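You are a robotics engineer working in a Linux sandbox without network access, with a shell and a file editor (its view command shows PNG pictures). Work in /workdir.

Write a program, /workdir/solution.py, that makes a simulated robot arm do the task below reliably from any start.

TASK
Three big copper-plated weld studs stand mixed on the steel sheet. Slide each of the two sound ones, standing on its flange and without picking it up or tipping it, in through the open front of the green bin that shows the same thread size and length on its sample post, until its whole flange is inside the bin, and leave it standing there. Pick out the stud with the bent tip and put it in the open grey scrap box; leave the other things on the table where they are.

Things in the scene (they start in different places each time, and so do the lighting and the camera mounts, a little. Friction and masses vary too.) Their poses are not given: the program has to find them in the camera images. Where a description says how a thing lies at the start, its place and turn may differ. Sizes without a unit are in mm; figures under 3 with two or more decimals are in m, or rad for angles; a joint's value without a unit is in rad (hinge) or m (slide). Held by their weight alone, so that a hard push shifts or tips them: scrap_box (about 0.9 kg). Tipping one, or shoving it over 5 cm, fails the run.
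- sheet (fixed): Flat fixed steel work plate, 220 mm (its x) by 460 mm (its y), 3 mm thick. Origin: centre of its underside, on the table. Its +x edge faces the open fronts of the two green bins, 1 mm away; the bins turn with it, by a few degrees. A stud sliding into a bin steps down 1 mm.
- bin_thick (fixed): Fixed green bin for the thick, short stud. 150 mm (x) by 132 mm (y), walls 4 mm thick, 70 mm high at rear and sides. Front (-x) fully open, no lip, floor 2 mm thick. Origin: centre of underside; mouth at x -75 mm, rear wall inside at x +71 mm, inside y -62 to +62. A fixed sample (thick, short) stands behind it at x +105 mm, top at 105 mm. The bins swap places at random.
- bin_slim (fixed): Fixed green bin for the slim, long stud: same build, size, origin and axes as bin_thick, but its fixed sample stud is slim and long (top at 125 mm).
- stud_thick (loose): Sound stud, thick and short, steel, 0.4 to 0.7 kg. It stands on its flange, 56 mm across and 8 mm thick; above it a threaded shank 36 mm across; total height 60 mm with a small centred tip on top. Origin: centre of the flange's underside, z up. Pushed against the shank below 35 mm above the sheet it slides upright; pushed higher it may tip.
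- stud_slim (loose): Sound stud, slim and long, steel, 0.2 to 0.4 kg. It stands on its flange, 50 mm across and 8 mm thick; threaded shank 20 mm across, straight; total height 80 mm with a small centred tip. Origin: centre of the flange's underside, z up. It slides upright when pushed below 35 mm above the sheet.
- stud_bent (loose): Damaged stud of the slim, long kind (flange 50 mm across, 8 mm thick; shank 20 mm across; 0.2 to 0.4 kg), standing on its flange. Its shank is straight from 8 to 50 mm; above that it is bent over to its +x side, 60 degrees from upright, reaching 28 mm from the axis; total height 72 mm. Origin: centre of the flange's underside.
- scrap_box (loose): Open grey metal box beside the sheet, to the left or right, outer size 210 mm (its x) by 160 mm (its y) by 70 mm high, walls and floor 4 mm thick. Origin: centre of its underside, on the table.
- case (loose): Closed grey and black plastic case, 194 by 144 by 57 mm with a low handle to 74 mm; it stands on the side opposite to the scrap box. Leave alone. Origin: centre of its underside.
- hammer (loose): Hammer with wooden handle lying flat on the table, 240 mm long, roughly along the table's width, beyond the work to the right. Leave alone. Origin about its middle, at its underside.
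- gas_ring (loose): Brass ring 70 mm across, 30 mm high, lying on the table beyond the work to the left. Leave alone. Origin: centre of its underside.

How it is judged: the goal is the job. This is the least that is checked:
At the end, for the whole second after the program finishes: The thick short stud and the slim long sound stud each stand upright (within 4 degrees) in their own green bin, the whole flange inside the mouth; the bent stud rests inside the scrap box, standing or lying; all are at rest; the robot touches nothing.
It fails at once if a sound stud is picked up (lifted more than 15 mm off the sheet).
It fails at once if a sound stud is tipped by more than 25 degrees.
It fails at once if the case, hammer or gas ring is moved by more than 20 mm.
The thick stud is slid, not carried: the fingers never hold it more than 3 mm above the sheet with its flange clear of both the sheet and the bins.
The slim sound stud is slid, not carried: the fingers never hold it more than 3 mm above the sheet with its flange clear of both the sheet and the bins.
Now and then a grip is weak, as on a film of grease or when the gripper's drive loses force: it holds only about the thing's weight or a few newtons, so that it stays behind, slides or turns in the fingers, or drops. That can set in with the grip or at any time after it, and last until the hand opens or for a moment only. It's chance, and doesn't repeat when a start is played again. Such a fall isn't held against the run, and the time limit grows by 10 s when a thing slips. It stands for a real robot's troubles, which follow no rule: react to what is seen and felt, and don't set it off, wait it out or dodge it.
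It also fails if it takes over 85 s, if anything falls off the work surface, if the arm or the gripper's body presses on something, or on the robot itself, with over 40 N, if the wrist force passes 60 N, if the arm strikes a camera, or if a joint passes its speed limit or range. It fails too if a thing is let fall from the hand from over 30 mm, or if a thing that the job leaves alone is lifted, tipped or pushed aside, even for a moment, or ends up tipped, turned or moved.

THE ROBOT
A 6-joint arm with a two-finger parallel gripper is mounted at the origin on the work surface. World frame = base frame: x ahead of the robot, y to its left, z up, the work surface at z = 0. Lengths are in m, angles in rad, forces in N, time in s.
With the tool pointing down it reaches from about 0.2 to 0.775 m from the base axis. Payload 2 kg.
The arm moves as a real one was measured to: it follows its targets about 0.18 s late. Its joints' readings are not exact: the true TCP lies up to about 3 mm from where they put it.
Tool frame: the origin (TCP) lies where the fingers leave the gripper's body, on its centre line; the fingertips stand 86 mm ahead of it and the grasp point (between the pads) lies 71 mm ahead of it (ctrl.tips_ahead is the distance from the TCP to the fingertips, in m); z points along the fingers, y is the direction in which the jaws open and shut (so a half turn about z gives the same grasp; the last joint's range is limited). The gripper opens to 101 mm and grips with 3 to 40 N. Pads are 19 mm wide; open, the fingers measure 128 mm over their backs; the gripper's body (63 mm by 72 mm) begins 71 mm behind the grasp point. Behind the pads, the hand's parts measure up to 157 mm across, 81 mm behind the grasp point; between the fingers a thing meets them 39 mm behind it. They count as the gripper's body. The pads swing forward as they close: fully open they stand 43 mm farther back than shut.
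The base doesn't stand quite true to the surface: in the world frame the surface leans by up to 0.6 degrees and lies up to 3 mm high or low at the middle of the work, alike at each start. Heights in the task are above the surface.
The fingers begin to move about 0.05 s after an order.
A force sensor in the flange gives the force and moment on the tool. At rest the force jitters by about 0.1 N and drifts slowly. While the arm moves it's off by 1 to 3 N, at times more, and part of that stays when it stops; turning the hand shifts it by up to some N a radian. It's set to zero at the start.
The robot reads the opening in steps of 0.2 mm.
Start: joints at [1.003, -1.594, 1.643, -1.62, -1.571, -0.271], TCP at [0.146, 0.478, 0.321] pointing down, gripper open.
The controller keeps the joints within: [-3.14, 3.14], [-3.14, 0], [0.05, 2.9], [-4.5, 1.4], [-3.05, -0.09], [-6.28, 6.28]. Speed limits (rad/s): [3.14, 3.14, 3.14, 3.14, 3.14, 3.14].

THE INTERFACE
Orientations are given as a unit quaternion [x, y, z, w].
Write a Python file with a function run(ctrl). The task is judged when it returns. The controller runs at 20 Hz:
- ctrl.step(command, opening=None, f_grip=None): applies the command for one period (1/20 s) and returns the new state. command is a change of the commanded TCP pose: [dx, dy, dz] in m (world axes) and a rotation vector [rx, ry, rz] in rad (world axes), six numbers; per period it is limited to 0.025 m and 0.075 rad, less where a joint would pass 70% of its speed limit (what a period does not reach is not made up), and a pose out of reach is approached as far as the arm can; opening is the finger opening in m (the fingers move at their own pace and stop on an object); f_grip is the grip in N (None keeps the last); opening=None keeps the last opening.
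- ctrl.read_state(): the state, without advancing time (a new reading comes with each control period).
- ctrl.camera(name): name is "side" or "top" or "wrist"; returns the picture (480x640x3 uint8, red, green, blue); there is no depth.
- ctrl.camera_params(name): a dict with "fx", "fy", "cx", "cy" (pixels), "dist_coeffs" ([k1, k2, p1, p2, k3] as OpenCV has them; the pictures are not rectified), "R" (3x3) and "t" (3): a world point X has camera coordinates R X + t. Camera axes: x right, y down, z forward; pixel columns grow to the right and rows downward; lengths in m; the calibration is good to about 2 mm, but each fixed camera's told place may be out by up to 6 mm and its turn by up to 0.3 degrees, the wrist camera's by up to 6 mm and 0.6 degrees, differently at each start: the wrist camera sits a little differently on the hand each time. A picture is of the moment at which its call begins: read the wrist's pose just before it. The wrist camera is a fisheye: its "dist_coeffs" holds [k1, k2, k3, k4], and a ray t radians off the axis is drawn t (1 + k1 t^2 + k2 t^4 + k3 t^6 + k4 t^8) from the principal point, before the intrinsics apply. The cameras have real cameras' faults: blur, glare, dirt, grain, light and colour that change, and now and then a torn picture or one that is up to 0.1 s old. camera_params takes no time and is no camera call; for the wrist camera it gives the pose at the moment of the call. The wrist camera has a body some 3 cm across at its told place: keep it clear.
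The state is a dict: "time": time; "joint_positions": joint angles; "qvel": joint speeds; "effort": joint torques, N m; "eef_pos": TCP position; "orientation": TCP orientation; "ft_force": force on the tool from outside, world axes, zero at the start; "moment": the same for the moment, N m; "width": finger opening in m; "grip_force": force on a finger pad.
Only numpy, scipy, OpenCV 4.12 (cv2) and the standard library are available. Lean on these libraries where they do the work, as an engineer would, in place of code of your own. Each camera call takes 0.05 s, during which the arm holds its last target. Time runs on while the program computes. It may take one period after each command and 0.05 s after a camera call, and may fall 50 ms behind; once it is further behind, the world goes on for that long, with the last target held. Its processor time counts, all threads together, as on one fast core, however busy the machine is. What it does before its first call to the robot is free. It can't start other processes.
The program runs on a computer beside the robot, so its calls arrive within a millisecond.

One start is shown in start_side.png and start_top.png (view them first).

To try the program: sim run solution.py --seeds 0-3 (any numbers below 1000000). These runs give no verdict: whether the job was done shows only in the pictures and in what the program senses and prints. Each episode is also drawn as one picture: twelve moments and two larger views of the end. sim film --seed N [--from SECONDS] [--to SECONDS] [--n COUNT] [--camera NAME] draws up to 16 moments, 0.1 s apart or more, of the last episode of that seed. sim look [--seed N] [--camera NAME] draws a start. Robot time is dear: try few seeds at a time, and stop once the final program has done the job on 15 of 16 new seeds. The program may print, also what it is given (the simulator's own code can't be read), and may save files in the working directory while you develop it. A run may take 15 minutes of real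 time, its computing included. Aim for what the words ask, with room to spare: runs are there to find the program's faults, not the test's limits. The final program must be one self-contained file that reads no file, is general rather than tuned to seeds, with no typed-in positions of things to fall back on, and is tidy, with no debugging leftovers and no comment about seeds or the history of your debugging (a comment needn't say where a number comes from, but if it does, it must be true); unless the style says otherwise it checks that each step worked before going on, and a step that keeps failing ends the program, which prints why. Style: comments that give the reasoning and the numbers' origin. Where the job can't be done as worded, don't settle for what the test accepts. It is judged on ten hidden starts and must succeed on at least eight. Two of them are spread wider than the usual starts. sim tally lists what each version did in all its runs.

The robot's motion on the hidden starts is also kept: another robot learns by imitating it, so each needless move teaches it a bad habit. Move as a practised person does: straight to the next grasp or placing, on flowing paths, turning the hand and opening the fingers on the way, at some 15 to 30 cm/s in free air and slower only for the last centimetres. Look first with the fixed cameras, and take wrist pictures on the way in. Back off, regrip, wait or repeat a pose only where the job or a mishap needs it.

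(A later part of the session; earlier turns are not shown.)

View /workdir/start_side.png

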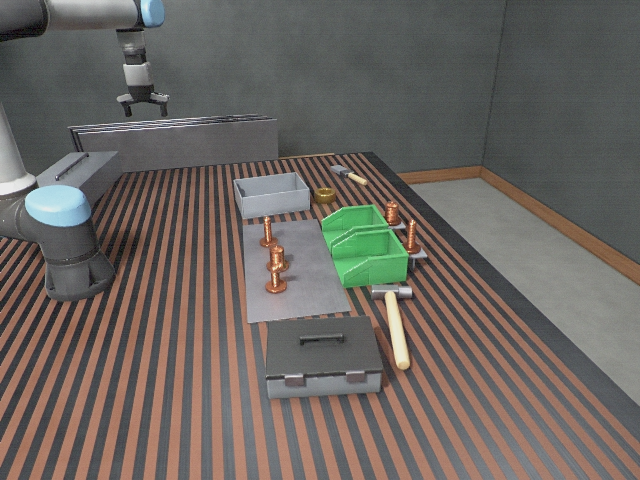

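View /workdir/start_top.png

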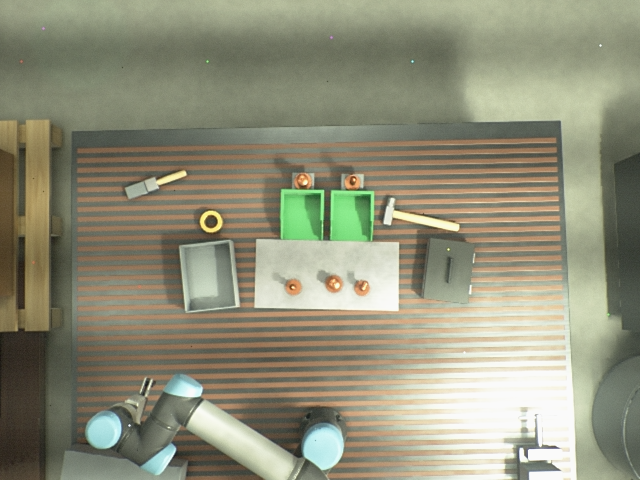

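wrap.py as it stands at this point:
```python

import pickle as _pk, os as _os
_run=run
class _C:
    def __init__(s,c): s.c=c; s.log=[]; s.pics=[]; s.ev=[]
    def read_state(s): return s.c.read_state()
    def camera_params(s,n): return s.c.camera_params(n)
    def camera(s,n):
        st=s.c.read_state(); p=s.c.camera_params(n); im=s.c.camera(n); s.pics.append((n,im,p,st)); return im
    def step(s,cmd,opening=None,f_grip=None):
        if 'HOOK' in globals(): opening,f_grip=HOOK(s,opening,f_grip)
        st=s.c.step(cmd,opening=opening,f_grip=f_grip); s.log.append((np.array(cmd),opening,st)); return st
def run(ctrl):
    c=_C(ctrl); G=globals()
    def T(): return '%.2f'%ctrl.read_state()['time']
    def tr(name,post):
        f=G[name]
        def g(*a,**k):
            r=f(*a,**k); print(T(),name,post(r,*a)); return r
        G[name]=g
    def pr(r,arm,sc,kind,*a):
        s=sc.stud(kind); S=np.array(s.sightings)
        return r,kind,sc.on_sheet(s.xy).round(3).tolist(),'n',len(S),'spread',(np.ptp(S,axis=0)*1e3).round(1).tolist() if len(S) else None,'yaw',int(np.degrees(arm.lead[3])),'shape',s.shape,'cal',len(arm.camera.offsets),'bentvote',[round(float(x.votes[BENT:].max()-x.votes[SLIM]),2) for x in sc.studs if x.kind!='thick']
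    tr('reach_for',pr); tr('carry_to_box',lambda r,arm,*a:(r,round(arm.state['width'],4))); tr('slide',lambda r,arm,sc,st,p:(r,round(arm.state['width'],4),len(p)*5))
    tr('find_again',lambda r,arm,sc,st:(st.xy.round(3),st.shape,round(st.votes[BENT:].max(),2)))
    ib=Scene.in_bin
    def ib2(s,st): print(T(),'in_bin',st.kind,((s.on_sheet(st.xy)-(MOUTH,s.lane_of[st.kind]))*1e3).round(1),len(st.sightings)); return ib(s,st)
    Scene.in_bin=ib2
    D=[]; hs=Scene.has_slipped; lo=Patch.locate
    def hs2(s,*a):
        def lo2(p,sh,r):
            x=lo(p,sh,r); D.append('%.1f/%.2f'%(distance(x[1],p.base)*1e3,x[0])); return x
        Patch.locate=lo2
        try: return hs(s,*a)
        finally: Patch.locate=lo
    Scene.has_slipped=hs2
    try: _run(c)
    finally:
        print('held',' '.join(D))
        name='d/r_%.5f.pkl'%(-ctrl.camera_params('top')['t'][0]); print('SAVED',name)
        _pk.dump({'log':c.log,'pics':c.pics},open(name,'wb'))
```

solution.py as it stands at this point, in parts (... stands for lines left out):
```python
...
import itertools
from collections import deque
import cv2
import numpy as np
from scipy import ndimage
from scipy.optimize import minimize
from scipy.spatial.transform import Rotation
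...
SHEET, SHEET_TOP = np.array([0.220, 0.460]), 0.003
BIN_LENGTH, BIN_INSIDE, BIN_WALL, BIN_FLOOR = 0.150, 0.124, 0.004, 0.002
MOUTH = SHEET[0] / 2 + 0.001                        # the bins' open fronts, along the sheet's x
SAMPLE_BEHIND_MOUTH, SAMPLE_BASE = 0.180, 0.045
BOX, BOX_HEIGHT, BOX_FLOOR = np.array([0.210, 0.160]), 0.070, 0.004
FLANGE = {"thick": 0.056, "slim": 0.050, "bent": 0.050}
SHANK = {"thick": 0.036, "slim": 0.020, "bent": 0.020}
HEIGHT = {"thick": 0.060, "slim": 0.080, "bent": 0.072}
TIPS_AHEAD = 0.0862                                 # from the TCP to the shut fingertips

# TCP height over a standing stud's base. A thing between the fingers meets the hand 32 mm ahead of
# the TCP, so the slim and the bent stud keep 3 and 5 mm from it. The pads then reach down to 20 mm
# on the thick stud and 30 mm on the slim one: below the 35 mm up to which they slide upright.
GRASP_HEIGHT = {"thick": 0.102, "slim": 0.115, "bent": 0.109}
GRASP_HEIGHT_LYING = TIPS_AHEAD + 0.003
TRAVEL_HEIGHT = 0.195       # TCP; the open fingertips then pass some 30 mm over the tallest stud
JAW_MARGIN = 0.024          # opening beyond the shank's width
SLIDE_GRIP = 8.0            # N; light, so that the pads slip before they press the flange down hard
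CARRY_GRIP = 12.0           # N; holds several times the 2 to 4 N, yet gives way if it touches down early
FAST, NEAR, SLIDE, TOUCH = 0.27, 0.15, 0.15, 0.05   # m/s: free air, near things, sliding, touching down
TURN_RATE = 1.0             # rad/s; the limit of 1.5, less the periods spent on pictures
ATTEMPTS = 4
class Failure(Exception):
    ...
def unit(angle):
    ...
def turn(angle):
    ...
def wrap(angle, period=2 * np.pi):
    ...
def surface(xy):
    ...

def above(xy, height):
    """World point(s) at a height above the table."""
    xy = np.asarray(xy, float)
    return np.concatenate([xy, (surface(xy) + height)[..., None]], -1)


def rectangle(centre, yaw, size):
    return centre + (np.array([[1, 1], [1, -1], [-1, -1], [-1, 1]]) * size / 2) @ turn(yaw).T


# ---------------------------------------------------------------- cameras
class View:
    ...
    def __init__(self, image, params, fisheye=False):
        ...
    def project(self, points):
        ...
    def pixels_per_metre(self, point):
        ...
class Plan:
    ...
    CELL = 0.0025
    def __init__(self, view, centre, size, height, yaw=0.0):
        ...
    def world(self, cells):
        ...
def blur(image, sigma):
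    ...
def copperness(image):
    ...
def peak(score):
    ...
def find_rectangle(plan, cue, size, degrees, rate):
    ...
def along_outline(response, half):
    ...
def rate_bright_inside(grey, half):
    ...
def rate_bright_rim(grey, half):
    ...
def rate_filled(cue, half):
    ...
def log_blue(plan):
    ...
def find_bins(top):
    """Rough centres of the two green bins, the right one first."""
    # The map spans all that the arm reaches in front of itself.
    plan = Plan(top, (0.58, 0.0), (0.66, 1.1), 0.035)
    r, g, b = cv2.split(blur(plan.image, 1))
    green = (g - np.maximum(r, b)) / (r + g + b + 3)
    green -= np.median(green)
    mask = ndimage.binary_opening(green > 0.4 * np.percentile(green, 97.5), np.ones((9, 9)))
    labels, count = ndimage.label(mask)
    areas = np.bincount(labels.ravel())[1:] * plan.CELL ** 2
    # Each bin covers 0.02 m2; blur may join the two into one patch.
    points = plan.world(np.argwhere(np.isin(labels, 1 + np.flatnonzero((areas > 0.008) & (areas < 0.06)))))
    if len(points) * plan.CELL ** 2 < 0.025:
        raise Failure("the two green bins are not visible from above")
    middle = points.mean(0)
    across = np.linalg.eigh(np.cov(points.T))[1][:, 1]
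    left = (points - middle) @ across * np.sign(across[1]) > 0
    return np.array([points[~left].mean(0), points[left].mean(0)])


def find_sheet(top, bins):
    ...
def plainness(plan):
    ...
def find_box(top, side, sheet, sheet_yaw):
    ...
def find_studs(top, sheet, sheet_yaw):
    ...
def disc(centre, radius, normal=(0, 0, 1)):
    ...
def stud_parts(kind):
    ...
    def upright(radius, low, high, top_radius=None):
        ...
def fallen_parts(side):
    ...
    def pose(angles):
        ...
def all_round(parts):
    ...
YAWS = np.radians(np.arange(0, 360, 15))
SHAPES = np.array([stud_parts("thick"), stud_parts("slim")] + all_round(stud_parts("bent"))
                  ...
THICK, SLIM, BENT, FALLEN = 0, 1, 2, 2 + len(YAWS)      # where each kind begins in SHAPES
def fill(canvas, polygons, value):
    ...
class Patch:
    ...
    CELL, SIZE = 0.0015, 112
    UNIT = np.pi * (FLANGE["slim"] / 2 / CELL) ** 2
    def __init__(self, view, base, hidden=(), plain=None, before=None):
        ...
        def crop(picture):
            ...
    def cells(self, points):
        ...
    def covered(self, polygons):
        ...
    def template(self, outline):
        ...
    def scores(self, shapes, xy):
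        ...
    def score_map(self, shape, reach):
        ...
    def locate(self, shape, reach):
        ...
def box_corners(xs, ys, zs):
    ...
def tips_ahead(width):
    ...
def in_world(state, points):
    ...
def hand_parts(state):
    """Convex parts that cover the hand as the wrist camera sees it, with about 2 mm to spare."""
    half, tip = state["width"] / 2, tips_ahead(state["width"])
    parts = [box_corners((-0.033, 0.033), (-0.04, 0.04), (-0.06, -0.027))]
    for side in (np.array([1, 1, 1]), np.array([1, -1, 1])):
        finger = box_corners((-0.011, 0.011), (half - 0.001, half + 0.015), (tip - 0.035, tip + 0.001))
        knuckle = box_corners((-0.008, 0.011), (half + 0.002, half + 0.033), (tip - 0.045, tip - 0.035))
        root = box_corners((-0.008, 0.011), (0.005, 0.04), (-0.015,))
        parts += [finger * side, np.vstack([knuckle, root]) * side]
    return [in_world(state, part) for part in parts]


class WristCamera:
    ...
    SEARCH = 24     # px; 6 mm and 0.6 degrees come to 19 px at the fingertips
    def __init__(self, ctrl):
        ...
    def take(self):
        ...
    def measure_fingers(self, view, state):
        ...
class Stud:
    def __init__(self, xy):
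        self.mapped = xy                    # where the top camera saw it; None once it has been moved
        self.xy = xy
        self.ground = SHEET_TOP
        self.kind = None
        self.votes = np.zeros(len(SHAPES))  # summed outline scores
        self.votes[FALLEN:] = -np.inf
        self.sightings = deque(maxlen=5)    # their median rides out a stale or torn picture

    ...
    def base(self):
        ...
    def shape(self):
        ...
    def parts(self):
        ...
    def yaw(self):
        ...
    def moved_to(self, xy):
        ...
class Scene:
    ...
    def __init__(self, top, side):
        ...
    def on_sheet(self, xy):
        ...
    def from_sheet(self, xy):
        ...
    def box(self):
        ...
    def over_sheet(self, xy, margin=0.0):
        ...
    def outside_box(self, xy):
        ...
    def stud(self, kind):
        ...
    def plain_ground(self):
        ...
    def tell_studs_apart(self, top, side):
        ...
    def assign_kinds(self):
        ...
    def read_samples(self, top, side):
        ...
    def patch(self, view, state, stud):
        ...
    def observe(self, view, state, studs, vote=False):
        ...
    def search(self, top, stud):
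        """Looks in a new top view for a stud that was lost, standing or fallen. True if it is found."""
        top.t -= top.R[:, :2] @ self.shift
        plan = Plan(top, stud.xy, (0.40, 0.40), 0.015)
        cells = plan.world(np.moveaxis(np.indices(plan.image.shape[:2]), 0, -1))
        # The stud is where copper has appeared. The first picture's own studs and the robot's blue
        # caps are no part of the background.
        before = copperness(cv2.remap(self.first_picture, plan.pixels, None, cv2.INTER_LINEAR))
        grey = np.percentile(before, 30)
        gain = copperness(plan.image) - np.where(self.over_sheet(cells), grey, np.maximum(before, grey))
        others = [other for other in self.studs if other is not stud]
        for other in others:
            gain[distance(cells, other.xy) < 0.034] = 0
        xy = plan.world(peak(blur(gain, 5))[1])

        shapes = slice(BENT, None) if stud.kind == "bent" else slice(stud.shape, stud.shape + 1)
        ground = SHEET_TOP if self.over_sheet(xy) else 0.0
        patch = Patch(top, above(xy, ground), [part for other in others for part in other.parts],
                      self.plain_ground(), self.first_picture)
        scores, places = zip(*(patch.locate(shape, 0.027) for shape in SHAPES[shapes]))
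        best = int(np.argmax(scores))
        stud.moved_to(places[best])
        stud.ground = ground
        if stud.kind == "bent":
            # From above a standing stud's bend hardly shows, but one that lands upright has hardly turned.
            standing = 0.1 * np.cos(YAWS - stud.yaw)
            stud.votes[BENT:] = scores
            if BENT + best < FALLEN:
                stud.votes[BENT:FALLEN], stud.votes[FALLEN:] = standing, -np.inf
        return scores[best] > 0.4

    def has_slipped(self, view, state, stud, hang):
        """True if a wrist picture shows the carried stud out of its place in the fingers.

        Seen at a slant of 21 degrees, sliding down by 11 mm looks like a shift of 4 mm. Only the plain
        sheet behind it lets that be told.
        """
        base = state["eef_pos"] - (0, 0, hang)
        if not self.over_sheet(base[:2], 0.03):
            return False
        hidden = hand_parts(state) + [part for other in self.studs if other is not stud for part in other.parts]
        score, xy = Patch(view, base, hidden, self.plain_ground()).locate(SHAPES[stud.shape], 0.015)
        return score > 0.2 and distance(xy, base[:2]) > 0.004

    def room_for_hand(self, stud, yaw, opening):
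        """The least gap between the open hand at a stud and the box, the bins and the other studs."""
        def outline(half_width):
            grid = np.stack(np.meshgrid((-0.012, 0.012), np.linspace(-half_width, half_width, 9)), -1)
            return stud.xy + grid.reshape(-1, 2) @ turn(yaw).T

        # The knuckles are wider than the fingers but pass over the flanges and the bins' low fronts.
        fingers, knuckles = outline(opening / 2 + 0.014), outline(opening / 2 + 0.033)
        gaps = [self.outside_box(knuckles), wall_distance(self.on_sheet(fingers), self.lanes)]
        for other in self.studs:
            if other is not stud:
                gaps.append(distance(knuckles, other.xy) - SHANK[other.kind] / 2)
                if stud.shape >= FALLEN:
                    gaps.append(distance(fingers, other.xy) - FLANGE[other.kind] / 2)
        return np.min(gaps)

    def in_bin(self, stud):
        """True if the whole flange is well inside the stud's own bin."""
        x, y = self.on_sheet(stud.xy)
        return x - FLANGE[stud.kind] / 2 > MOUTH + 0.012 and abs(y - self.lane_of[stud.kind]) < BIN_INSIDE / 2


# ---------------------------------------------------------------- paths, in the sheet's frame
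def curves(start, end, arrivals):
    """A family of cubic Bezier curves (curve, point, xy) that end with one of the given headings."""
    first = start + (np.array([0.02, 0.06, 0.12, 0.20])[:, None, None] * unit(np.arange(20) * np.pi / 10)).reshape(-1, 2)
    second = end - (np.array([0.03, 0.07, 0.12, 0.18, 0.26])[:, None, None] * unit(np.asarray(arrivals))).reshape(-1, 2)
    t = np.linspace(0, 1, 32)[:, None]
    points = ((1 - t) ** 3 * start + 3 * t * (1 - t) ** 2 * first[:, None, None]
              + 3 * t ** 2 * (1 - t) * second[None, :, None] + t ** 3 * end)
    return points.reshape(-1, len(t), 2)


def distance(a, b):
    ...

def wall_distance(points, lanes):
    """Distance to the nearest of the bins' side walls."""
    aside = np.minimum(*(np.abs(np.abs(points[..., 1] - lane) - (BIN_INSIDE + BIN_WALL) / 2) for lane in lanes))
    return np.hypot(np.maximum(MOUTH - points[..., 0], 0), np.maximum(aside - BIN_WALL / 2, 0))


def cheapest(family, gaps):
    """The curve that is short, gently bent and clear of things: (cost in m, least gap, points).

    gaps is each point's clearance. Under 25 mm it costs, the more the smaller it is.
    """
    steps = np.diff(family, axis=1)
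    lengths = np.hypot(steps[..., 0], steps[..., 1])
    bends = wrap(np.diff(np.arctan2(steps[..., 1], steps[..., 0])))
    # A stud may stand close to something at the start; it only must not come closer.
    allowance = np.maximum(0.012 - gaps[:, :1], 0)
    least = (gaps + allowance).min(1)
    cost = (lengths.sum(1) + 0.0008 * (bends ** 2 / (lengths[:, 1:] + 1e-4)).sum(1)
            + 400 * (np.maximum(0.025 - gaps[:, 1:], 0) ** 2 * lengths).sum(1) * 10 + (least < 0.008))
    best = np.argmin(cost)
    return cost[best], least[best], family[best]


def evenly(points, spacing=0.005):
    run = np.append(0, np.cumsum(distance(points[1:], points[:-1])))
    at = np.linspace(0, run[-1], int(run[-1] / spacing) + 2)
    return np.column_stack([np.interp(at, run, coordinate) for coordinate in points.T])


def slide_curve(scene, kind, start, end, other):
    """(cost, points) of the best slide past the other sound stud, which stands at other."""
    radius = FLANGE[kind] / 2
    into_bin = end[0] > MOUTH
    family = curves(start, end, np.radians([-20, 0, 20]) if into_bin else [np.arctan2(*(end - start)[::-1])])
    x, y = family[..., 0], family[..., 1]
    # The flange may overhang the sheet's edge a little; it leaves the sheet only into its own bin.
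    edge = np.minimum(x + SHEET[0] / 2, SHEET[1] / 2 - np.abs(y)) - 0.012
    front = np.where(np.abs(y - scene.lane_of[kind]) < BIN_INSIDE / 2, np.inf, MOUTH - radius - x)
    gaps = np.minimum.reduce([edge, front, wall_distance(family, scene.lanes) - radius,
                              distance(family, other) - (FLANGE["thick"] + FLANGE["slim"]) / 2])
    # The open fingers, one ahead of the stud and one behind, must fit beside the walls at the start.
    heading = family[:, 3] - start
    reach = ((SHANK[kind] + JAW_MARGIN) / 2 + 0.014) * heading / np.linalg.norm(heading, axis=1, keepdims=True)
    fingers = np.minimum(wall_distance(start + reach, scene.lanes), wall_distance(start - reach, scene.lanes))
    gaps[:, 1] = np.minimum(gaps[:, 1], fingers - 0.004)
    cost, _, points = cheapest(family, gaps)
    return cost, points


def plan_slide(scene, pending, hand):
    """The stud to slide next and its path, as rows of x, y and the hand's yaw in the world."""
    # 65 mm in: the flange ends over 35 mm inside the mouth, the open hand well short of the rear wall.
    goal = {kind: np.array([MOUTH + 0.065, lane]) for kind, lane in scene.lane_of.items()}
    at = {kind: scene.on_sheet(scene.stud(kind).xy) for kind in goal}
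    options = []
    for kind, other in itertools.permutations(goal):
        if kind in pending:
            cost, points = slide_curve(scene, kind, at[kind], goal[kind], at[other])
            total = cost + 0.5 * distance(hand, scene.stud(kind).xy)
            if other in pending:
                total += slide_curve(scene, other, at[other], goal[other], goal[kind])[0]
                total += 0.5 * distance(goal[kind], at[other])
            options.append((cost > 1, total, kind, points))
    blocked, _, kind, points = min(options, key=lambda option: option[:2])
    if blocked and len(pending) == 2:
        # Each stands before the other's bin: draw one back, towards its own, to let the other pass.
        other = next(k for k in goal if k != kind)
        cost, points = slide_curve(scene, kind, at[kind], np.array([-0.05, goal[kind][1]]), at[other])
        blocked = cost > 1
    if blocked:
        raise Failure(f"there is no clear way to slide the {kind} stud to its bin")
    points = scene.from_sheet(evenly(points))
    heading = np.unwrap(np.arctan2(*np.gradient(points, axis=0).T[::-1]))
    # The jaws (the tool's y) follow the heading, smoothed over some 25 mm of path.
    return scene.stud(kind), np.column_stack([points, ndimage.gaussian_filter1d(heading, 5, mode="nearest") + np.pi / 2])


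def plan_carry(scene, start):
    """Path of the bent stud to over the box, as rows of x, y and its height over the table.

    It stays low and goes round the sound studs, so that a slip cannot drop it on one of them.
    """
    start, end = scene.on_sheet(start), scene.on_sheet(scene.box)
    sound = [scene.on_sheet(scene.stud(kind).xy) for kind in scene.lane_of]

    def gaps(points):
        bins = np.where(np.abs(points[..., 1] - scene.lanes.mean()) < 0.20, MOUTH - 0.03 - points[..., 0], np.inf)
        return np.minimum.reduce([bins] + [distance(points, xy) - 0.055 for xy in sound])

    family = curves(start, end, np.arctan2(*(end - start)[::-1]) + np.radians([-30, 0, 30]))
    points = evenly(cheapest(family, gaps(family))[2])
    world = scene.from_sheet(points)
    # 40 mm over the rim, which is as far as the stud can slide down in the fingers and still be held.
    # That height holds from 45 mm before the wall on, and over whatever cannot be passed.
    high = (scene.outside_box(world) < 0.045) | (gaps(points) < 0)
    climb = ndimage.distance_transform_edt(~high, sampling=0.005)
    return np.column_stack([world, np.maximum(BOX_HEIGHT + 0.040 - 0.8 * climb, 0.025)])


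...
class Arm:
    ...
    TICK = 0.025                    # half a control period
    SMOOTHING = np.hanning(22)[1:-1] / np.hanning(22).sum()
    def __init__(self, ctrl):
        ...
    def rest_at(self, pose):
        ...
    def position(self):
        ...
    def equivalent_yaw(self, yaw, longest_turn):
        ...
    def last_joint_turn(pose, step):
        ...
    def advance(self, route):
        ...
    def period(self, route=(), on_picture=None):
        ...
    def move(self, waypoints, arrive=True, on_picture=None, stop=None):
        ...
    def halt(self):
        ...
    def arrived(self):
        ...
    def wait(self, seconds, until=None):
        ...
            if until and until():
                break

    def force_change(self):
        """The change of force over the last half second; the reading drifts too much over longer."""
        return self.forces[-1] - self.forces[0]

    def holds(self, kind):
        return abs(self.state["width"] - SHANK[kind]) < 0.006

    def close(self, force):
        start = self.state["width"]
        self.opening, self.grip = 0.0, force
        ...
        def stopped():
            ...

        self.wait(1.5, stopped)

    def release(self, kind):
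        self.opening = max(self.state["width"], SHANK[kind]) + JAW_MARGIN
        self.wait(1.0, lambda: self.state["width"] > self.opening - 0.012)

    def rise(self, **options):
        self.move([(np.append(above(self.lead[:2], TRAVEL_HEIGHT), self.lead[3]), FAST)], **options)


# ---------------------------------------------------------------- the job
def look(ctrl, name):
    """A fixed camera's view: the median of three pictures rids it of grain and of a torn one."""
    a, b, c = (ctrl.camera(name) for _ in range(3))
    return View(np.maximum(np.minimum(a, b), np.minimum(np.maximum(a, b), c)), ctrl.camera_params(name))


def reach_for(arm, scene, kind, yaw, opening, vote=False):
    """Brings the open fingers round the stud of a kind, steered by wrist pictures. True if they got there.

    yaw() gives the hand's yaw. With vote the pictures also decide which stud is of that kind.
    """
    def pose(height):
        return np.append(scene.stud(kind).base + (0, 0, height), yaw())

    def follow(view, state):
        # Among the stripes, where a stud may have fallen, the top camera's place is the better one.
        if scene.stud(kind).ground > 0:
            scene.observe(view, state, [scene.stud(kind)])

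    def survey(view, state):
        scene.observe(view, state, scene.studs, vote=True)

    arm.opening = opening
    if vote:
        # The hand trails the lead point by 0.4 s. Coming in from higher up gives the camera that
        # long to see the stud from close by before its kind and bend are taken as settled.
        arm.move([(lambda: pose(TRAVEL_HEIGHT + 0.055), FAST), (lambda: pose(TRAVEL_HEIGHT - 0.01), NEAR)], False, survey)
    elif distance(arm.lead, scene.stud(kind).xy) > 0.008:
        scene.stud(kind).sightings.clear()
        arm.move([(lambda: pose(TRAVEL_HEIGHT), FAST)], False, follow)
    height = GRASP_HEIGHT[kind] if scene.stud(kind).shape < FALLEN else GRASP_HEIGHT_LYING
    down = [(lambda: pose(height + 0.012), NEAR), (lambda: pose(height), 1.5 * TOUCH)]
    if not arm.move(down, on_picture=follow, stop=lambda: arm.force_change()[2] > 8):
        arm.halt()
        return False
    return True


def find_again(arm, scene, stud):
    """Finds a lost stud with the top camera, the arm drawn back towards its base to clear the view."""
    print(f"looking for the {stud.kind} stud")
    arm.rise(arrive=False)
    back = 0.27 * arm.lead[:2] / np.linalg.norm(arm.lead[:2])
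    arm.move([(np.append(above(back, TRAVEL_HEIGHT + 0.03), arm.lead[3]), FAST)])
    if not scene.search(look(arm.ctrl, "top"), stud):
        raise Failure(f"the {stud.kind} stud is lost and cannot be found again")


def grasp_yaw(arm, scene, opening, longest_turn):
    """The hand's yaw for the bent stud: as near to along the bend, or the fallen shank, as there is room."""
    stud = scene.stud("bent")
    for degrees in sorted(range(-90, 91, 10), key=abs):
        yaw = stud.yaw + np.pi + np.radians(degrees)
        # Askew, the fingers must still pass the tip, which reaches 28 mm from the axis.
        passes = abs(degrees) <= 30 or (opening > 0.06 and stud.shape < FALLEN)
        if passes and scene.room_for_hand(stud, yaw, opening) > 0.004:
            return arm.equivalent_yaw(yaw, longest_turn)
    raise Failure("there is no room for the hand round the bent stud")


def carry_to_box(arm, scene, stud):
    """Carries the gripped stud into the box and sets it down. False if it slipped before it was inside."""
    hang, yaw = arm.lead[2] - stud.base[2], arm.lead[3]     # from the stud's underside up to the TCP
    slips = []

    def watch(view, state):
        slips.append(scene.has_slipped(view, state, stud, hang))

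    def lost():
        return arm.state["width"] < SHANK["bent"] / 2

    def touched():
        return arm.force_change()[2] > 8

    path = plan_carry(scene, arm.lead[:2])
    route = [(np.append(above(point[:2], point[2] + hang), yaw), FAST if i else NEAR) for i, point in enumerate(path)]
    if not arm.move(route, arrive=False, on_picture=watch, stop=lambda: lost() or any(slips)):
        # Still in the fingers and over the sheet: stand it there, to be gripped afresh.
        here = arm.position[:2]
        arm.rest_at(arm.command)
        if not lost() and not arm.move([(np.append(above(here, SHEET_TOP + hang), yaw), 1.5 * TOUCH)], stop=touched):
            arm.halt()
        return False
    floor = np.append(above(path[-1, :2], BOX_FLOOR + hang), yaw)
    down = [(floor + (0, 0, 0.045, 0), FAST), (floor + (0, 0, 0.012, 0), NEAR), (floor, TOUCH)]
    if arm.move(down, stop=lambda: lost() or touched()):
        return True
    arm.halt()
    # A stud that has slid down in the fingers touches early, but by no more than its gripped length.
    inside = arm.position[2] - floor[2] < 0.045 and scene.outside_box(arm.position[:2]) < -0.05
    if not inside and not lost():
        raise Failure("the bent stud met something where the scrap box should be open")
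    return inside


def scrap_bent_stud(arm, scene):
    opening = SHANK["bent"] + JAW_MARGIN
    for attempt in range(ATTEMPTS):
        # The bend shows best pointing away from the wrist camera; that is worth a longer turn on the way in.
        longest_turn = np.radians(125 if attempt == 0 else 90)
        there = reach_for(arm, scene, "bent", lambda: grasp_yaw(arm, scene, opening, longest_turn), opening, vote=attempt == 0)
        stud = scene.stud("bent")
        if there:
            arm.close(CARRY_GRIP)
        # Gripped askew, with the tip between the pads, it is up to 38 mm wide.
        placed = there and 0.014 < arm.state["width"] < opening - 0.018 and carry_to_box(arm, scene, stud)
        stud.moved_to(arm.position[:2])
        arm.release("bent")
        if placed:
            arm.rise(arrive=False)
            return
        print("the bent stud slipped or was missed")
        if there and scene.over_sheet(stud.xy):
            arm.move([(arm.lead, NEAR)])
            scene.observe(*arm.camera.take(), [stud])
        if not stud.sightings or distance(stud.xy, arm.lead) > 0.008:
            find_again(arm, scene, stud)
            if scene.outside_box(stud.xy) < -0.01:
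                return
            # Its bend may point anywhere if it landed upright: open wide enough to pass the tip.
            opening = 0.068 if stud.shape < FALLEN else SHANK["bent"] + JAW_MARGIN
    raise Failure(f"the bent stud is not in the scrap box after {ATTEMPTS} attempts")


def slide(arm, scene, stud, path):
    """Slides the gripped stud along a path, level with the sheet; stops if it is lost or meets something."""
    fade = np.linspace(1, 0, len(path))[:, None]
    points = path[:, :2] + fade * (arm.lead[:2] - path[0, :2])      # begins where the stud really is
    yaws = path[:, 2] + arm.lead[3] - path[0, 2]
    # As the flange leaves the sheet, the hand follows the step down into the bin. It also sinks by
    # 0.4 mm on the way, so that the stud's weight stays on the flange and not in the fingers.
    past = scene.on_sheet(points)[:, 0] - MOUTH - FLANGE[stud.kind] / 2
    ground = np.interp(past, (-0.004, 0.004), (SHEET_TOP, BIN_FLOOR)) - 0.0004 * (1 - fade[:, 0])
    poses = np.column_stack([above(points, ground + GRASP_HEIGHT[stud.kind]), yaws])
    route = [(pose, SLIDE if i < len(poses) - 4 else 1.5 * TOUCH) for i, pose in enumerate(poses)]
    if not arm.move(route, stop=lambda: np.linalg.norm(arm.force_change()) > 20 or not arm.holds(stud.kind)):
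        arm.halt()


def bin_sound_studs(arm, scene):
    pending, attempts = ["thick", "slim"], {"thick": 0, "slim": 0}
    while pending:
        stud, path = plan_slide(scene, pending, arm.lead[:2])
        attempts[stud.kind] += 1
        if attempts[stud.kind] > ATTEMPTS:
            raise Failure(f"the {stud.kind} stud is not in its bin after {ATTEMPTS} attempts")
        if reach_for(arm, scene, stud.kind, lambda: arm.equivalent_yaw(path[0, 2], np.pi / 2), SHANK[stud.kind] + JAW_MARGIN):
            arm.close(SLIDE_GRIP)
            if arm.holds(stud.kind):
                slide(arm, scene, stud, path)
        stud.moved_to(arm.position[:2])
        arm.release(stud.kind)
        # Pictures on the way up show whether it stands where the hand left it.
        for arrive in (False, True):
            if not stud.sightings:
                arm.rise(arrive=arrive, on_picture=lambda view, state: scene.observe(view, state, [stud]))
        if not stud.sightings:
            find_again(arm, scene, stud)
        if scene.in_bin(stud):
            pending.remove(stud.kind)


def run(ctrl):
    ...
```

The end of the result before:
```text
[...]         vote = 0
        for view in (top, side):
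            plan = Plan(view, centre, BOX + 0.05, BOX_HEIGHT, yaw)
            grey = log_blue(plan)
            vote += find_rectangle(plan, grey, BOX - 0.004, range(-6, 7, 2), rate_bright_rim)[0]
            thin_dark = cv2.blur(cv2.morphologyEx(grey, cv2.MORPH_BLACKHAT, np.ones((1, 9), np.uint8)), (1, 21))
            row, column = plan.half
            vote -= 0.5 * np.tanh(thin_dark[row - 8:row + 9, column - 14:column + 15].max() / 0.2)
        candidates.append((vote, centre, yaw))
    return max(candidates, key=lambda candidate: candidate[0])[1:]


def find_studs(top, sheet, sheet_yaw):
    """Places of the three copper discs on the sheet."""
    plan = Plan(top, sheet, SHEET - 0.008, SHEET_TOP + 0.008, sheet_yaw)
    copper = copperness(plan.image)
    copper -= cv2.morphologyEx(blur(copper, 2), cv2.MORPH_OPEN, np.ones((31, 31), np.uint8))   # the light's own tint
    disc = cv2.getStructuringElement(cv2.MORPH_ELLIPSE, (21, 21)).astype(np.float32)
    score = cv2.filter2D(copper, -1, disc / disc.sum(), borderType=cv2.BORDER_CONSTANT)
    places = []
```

```bash
cd /workdir; python3 - <<'E'
s=open('solution.py').read()
def rep(a,b):
    global s
    assert s.count(a)==1,a
    s=s.replace(a,b)
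def cut(a,b,new):
    global s
    i=s.index(a); j=s.index(b,i); s=s[:i]+new+s[j:]
rep("labels, count = ndimage.label(mask)","labels, _ = ndimage.label(mask)")
rep('''def rectangle(centre''','''def within_reach(xy):
    """A goal drawn towards the base by up to 18 mm, if it lies within 25 mm of the arm's reach of 0.775."""
    radius = np.linalg.norm(xy)
    return xy * (1 - np.clip(radius - 0.75, 0, 0.018) / radius)


def rectangle(centre''')
rep("goal = {kind: np.array([MOUTH + 0.065, lane]) for kind, lane in scene.lane_of.items()}","goal = {kind: scene.on_sheet(within_reach(scene.from_sheet((MOUTH + 0.065, lane)))) for kind, lane in scene.lane_of.items()}")
rep("scene.on_sheet(start), scene.on_sheet(scene.box)","scene.on_sheet(start), scene.on_sheet(within_reach(scene.box))")
rep("return score > 0.2 and distance(xy, base[:2]) > 0.004","""off_centre = max(state["width"] - SHANK["bent"], 0) / 2     # if the tip is between the pads
        return score > 0.2 and distance(xy, base[:2]) > 0.004 + off_centre""")
cut("    # The open fingers, one ahead","    cost, _, points",'''    # The open hand, one finger ahead of the stud and one behind, must fit in at the start.
    heading = family[:, 3] - start
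    heading /= np.linalg.norm(heading, axis=1, keepdims=True)
    half = (SHANK[kind] + JAW_MARGIN) / 2
    for way in (heading, -heading):
        gaps[:, 1] = np.minimum.reduce([gaps[:, 1], wall_distance(start + way * (half + FINGER), scene.lanes) - 0.004,
                                        distance(start + way * (half + KNUCKLE), other) - other_shank / 2])
''')
rep('''    radius = FLANGE[kind] / 2
    into_bin''','''    radius, other_shank = FLANGE[kind] / 2, SHANK["slim" if kind == "thick" else "thick"]
    into_bin''')
rep("outline(opening / 2 + 0.014), outline(opening / 2 + 0.033)","outline(opening / 2 + FINGER), outline(opening / 2 + KNUCKLE)")
rep("(half + 0.002, half + 0.033)","(half + 0.002, half + KNUCKLE)")
rep('''TIPS_AHEAD = 0.0862  ''','''FINGER, KNUCKLE = 0.014, 0.033                      # their backs, beyond the pad's face; the knuckle with 5 mm to spare
TIPS_AHEAD = 0.0862  ''')
rep('''    cost, _, points = cheapest(family, gaps)
    return cost, points
''','''    return cheapest(family, gaps)
''')
rep("cheapest(family, gaps(family))[2]","cheapest(family, gaps(family))[1]")
cut("def cheapest","def evenly",'''def cheapest(family, gaps):
    """(cost in m, points) of the curve that is short, gently bent and clear of things.

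    gaps is each point's clearance. Under 25 mm it costs, the more the smaller it is (at 15 mm each
    metre counts 1.4 times); under 8 mm the curve is barred.
    """
    steps = np.diff(family, axis=1)
    lengths = np.hypot(steps[..., 0], steps[..., 1])
    bends = wrap(np.diff(np.arctan2(steps[..., 1], steps[..., 0])))
    # A stud may stand close to something at the start; it only must not come much closer.
    least = gaps.min(1) + np.maximum(0.011 - gaps[:, 0], 0)
    cost = (lengths.sum(1) + 0.0008 * (bends ** 2 / (lengths[:, 1:] + 1e-4)).sum(1)
            + 4000 * (np.maximum(0.025 - gaps[:, 1:], 0) ** 2 * lengths).sum(1) + BARRED * (least < 0.008))
    best = np.argmin(cost)
    return cost[best], family[best]


''')
rep('''# ---------------------------------------------------------------- paths, in the sheet's frame
''','''# ---------------------------------------------------------------- paths, in the sheet's frame
BARRED = 10.0       # a cost above that of any usable curve


''')
rep("options.append((cost > 1,","options.append((cost > BARRED,")
rep("blocked = cost > 1","blocked = cost > BARRED")
cut("def reach_for(","def find_again",'''def reach_for(arm, scene, kind, grasp, vote=False):
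    """Brings the open fingers round the stud of a kind, steered by wrist pictures. True if they got there.

    grasp() gives the hand's yaw and opening. With vote the pictures also decide which stud is of that kind.
    """
    def over_stud(height):
        yaw, arm.opening = grasp()
        return np.append(scene.stud(kind).base + (0, 0, height), yaw)

    def follow(view, state):
        # Among the stripes, where a stud may have fallen, the top camera's place is the better one.
        if scene.stud(kind).ground > 0:
            scene.observe(view, state, scene.studs if vote else [scene.stud(kind)], vote)

    if vote:
        # The hand trails the lead point by 0.4 s. Coming in from higher up gives the camera that
        # long to see the stud from close by before the hand's yaw is settled.
        way_in = [(lambda: over_stud(TRAVEL_HEIGHT + 0.055), FAST), (lambda: over_stud(TRAVEL_HEIGHT - 0.01), NEAR)]
    else:
        way_in = [(lambda: over_stud(TRAVEL_HEIGHT), FAST)]
    if distance(arm.lead, scene.stud(kind).xy) > 0.008:
        scene.stud(kind).sightings.clear()
        arm.move([arm.way_up()] + way_in, arrive=False, on_picture=follow)

    stud, yaw = scene.stud(kind), arm.lead[3]
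    height = GRASP_HEIGHT[kind] if stud.shape < FALLEN else GRASP_HEIGHT_LYING
    down = [(lambda: np.append(stud.base + (0, 0, height + 0.012), yaw), NEAR),
            (lambda: np.append(stud.base + (0, 0, height), yaw), 1.5 * TOUCH)]
    if arm.move(down, on_picture=follow, stop=lambda: arm.touches_below() or stud.kind != kind):
        return True
    arm.halt()
    # The closest pictures may still show that this is the wrong stud.
    return stud.kind != kind and reach_for(arm, scene, kind, grasp, vote)


''')
cut("def grasp_yaw(","def carry_to_box",'''def bent_grasp(arm, scene):
    """Yaw and opening for the bent stud: as near to along the bend, or the fallen shank, as there is room."""
    stud = scene.stud("bent")
    skews = np.radians(sorted(range(-90, 91, 10), key=abs))
    snug = [(skew, SHANK["bent"] + JAW_MARGIN) for skew in skews[:7]]       # up to 30 degrees askew
    wide = [(skew, 0.068) for skew in skews]                                # passes the tip at any yaw
    if stud.shape >= FALLEN:
        options = snug + [(skew, 0.032) for skew in skews[:7]]
    else:
        options = snug + wide if stud.bend_seen else wide + snug
    for skew, opening in options:
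        # The bend shows best pointing away from the wrist camera; that is worth a longer turn on the way in.
        yaw = stud.yaw + np.pi + skew
        if scene.room_for_hand(stud, yaw, opening) > 0.004:
            return arm.equivalent_yaw(yaw, np.radians(90 if stud.mapped is None else 125)), opening
    raise Failure("there is no room for the hand round the bent stud")


''')
rep('''        self.kind = None
''','''        self.kind = None
        self.bend_seen = True               # false after a fall
''')
rep('''            stud.votes[BENT:] = scores
''','''            stud.votes[BENT:], stud.bend_seen = scores, False
''')
rep('''    def touched():
        return arm.force_change()[2] > 8

''','')
rep('''        here = arm.position[:2]
''','''        here = arm.command[:2] if scene.over_sheet(arm.command[:2], 0.03) else arm.position[:2]
''')
rep("stop=touched)","stop=arm.touches_below)")
rep("lost() or touched())","lost() or arm.touches_below())")
rep('''    def holds(self''','''    def touches_below(self):
        return self.force_change()[2] > 8       # N; motion alone changes the reading by up to 3

    def holds(self''')
rep('''    def rise(self, **options):
        self.move([(np.append(above(self.lead[:2], TRAVEL_HEIGHT), self.lead[3]), FAST)], **options)''','''    def way_up(self):
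        """The waypoint straight up at travelling height."""
        pose = self.lead.copy()
        pose[2] = max(pose[2], surface(pose[:2]) + TRAVEL_HEIGHT)
        return pose, FAST

    def rise(self, **options):
        self.move([self.way_up()], **options)''')
cut("def scrap_bent_stud","def slide(arm",'''def scrap_bent_stud(arm, scene):
    for attempt in range(ATTEMPTS):
        gripped = reach_for(arm, scene, "bent", lambda: bent_grasp(arm, scene), vote=attempt == 0)
        stud = scene.stud("bent")
        if gripped:
            arm.close(CARRY_GRIP)
            # Gripped askew, with the tip between the pads, it is up to 38 mm wide.
            gripped = 0.014 < arm.state["width"] < (0.042 if arm.opened_to > 0.06 else 0.030)
        placed = gripped and carry_to_box(arm, scene, stud)
        stood_down = gripped and arm.holds("bent")
        stud.moved_to(arm.position[:2])
        arm.release("bent")
        if placed:
            arm.rise(arrive=False)
            return
        print("the bent stud slipped or was missed")
        if stood_down:
            stud.ground = SHEET_TOP
            arm.wait(0.2)
            scene.observe(*arm.camera.take(), [stud])
        if not stud.sightings:
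            find_again(arm, scene, stud)
            if scene.outside_box(stud.xy) < -0.01:
                return
    raise Failure(f"the bent stud is not in the scrap box after {ATTEMPTS} attempts")


''')
rep('''            arm.close(CARRY_GRIP)
            # Gripped askew, with the tip between the pads, it is up to 38 mm wide.
            gripped = 0.014 < arm.state["width"] < (0.042 if arm.opened_to > 0.06 else 0.030)''','''            # Gripped askew from the wide opening, with the tip between the pads, it is up to 38 mm wide.
            widest = 0.042 if arm.opening > 0.06 else 0.030
            arm.close(CARRY_GRIP)
            gripped = 0.014 < arm.state["width"] < widest''')
rep("lambda: arm.equivalent_yaw(path[0, 2], np.pi / 2), SHANK[stud.kind] + JAW_MARGIN):","lambda: (arm.equivalent_yaw(path[0, 2], np.pi / 2), SHANK[stud.kind] + JAW_MARGIN)):")
open('solution.py','w').write(s)
w=open('wrap.py').read()
w=w.replace("s.pics.append((n,im,p,st))","s.pics.append((n,im,p,st)) if len(s.pics)<48 else None")
open('wrap.py','w').write(w)
E
cat > t8.py <<'E'
from solution import *
import time
rng=np.random.default_rng(0); res={'direct':0,'park':0,'fail':0}; G=[];T=[];TURN=[]; K=[]; tiles=[]
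for it in range(500):
    sc=Scene.__new__(Scene); sc.mapped_sheet=np.array([.47,0]);sc.shift=np.zeros(2);sc.yaw=0
    sc.lanes=np.array([-rng.uniform(.068,.1),rng.uniform(.068,.1)]); l=rng.permutation(sc.lanes); sc.lane_of={'thick':l[0],'slim':l[1]}
    while 1:
        P=np.c_[rng.uniform(-.075,.078,3),rng.uniform(-.195,.195,3)]
        if min(distance(P[i],P[j]) for i,j in((0,1),(0,2),(1,2)))>.072: break
    sc.studs=[Stud(sc.from_sheet(p)) for p in P]
    for s,k in zip(sc.studs,('thick','slim','bent')): s.kind=k
    sc.studs[2].votes[BENT+rng.integers(24)]=1
    sc.mapped_box=np.array([.47,.38*rng.choice([-1,1])]);sc.box_yaw=0
    class A: equivalent_yaw=staticmethod(lambda y,l:y)
    try: y,o=bent_grasp(A,sc); K.append(o)
    except Failure: K.append(0)
    cp=plan_carry(sc,sc.studs[2].xy)
    im=np.full((230,380,3),255,'u1'); px=lambda p:np.c_[190-np.atleast_2d(p)[:,1]*600,140-np.atleast_2d(p)[:,0]*600].astype('i4')
    cv2.polylines(im,[px(rectangle(0,0,SHEET))],1,(150,150,150))
    for ln in l: cv2.polylines(im,[px(np.array([(MOUTH,ln-.064),(.26,ln-.064),(.26,ln+.064),(MOUTH,ln+.064)]))],0,(0,160,0),2)
    for p,c in zip(P,((0,0,255),(255,0,0),(0,180,220))): cv2.circle(im,tuple(px(p)[0].tolist()),16,c,1)
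    cv2.polylines(im,[px(sc.on_sheet(cp[:,:2]))],0,(0,180,220))
    pend=['thick','slim'];n=0;hand=sc.box
    try:
        while pend:
            n+=1
            if n>5: raise Failure('loop')
            t=time.process_time();st,path=plan_slide(sc,pend,hand);T.append(time.process_time()-t)
            o=sc.stud('slim' if st.kind=='thick' else 'thick'); q=sc.on_sheet(path[:,:2])
            # knuckle corners against the walls where these are higher than 55 mm, and the other shank
            kn=np.concatenate([q+a*unit(path[:,2])*.012+b*unit(path[:,2]+np.pi/2)*(SHANK[st.kind]/2+.029) for a in(1,-1) for b in(1,-1)])
            G.append([distance(path,o.xy).min()-.053,wall_distance(q,sc.lanes).min()-FLANGE[st.kind]/2,wall_distance(kn-(.025,0),sc.lanes).min(),distance(kn,sc.on_sheet(o.xy)).min()-SHANK[o.kind]/2,np.abs(np.cumsum(np.sin(np.arctan2(*np.gradient(q,axis=0).T[::-1])+np.pi/2-path[:,2]))*.005).max()])
            cv2.polylines(im,[px(q)],0,(0,0,255) if st.kind=='thick' else (255,0,0))
            st.moved_to(path[-1,:2]);hand=st.xy
            if sc.in_bin(st): pend.remove(st.kind)
        r='direct' if n==2 else 'park'
    except Failure as e: r='fail'; print(e,P[:2].round(3),l.round(3))
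    res[r]+=1
    if r!='direct' or it<12: cv2.putText(im,r,(5,15),0,.5,0);tiles.append(im)
print(res,'max time',max(T),'bent openings',np.unique(K,return_counts=True)); print(np.percentile(np.array(G)*1e3,[0,1,10,50,90,100],axis=0).round(1))
tiles=(tiles+[im*0]*30)[:30];cv2.imwrite('a.png',np.vstack([np.hstack(tiles[i:i+5]) for i in range(0,30,5)]))
E
python3 t8.py
```

View /workdir/a.png

```text
{'direct': 500, 'park': 0, 'fail': 0} max time 0.055045082000000134 bent openings (array([0.044]), array([500]))
[[6.200e+00 5.000e+00 2.550e+01 1.650e+01 0.000e+00]
 [1.220e+01 9.200e+00 3.260e+01 3.110e+01 1.000e-01]
 [2.470e+01 1.760e+01 4.250e+01 4.950e+01 5.000e-01]
 [9.740e+01 2.220e+01 4.530e+01 1.231e+02 2.000e+00]
 [1.341e+02 3.050e+01 4.790e+01 1.607e+02 4.000e+00]
 [2.800e+02 3.700e+01 5.000e+01 3.061e+02 7.200e+00]]
```

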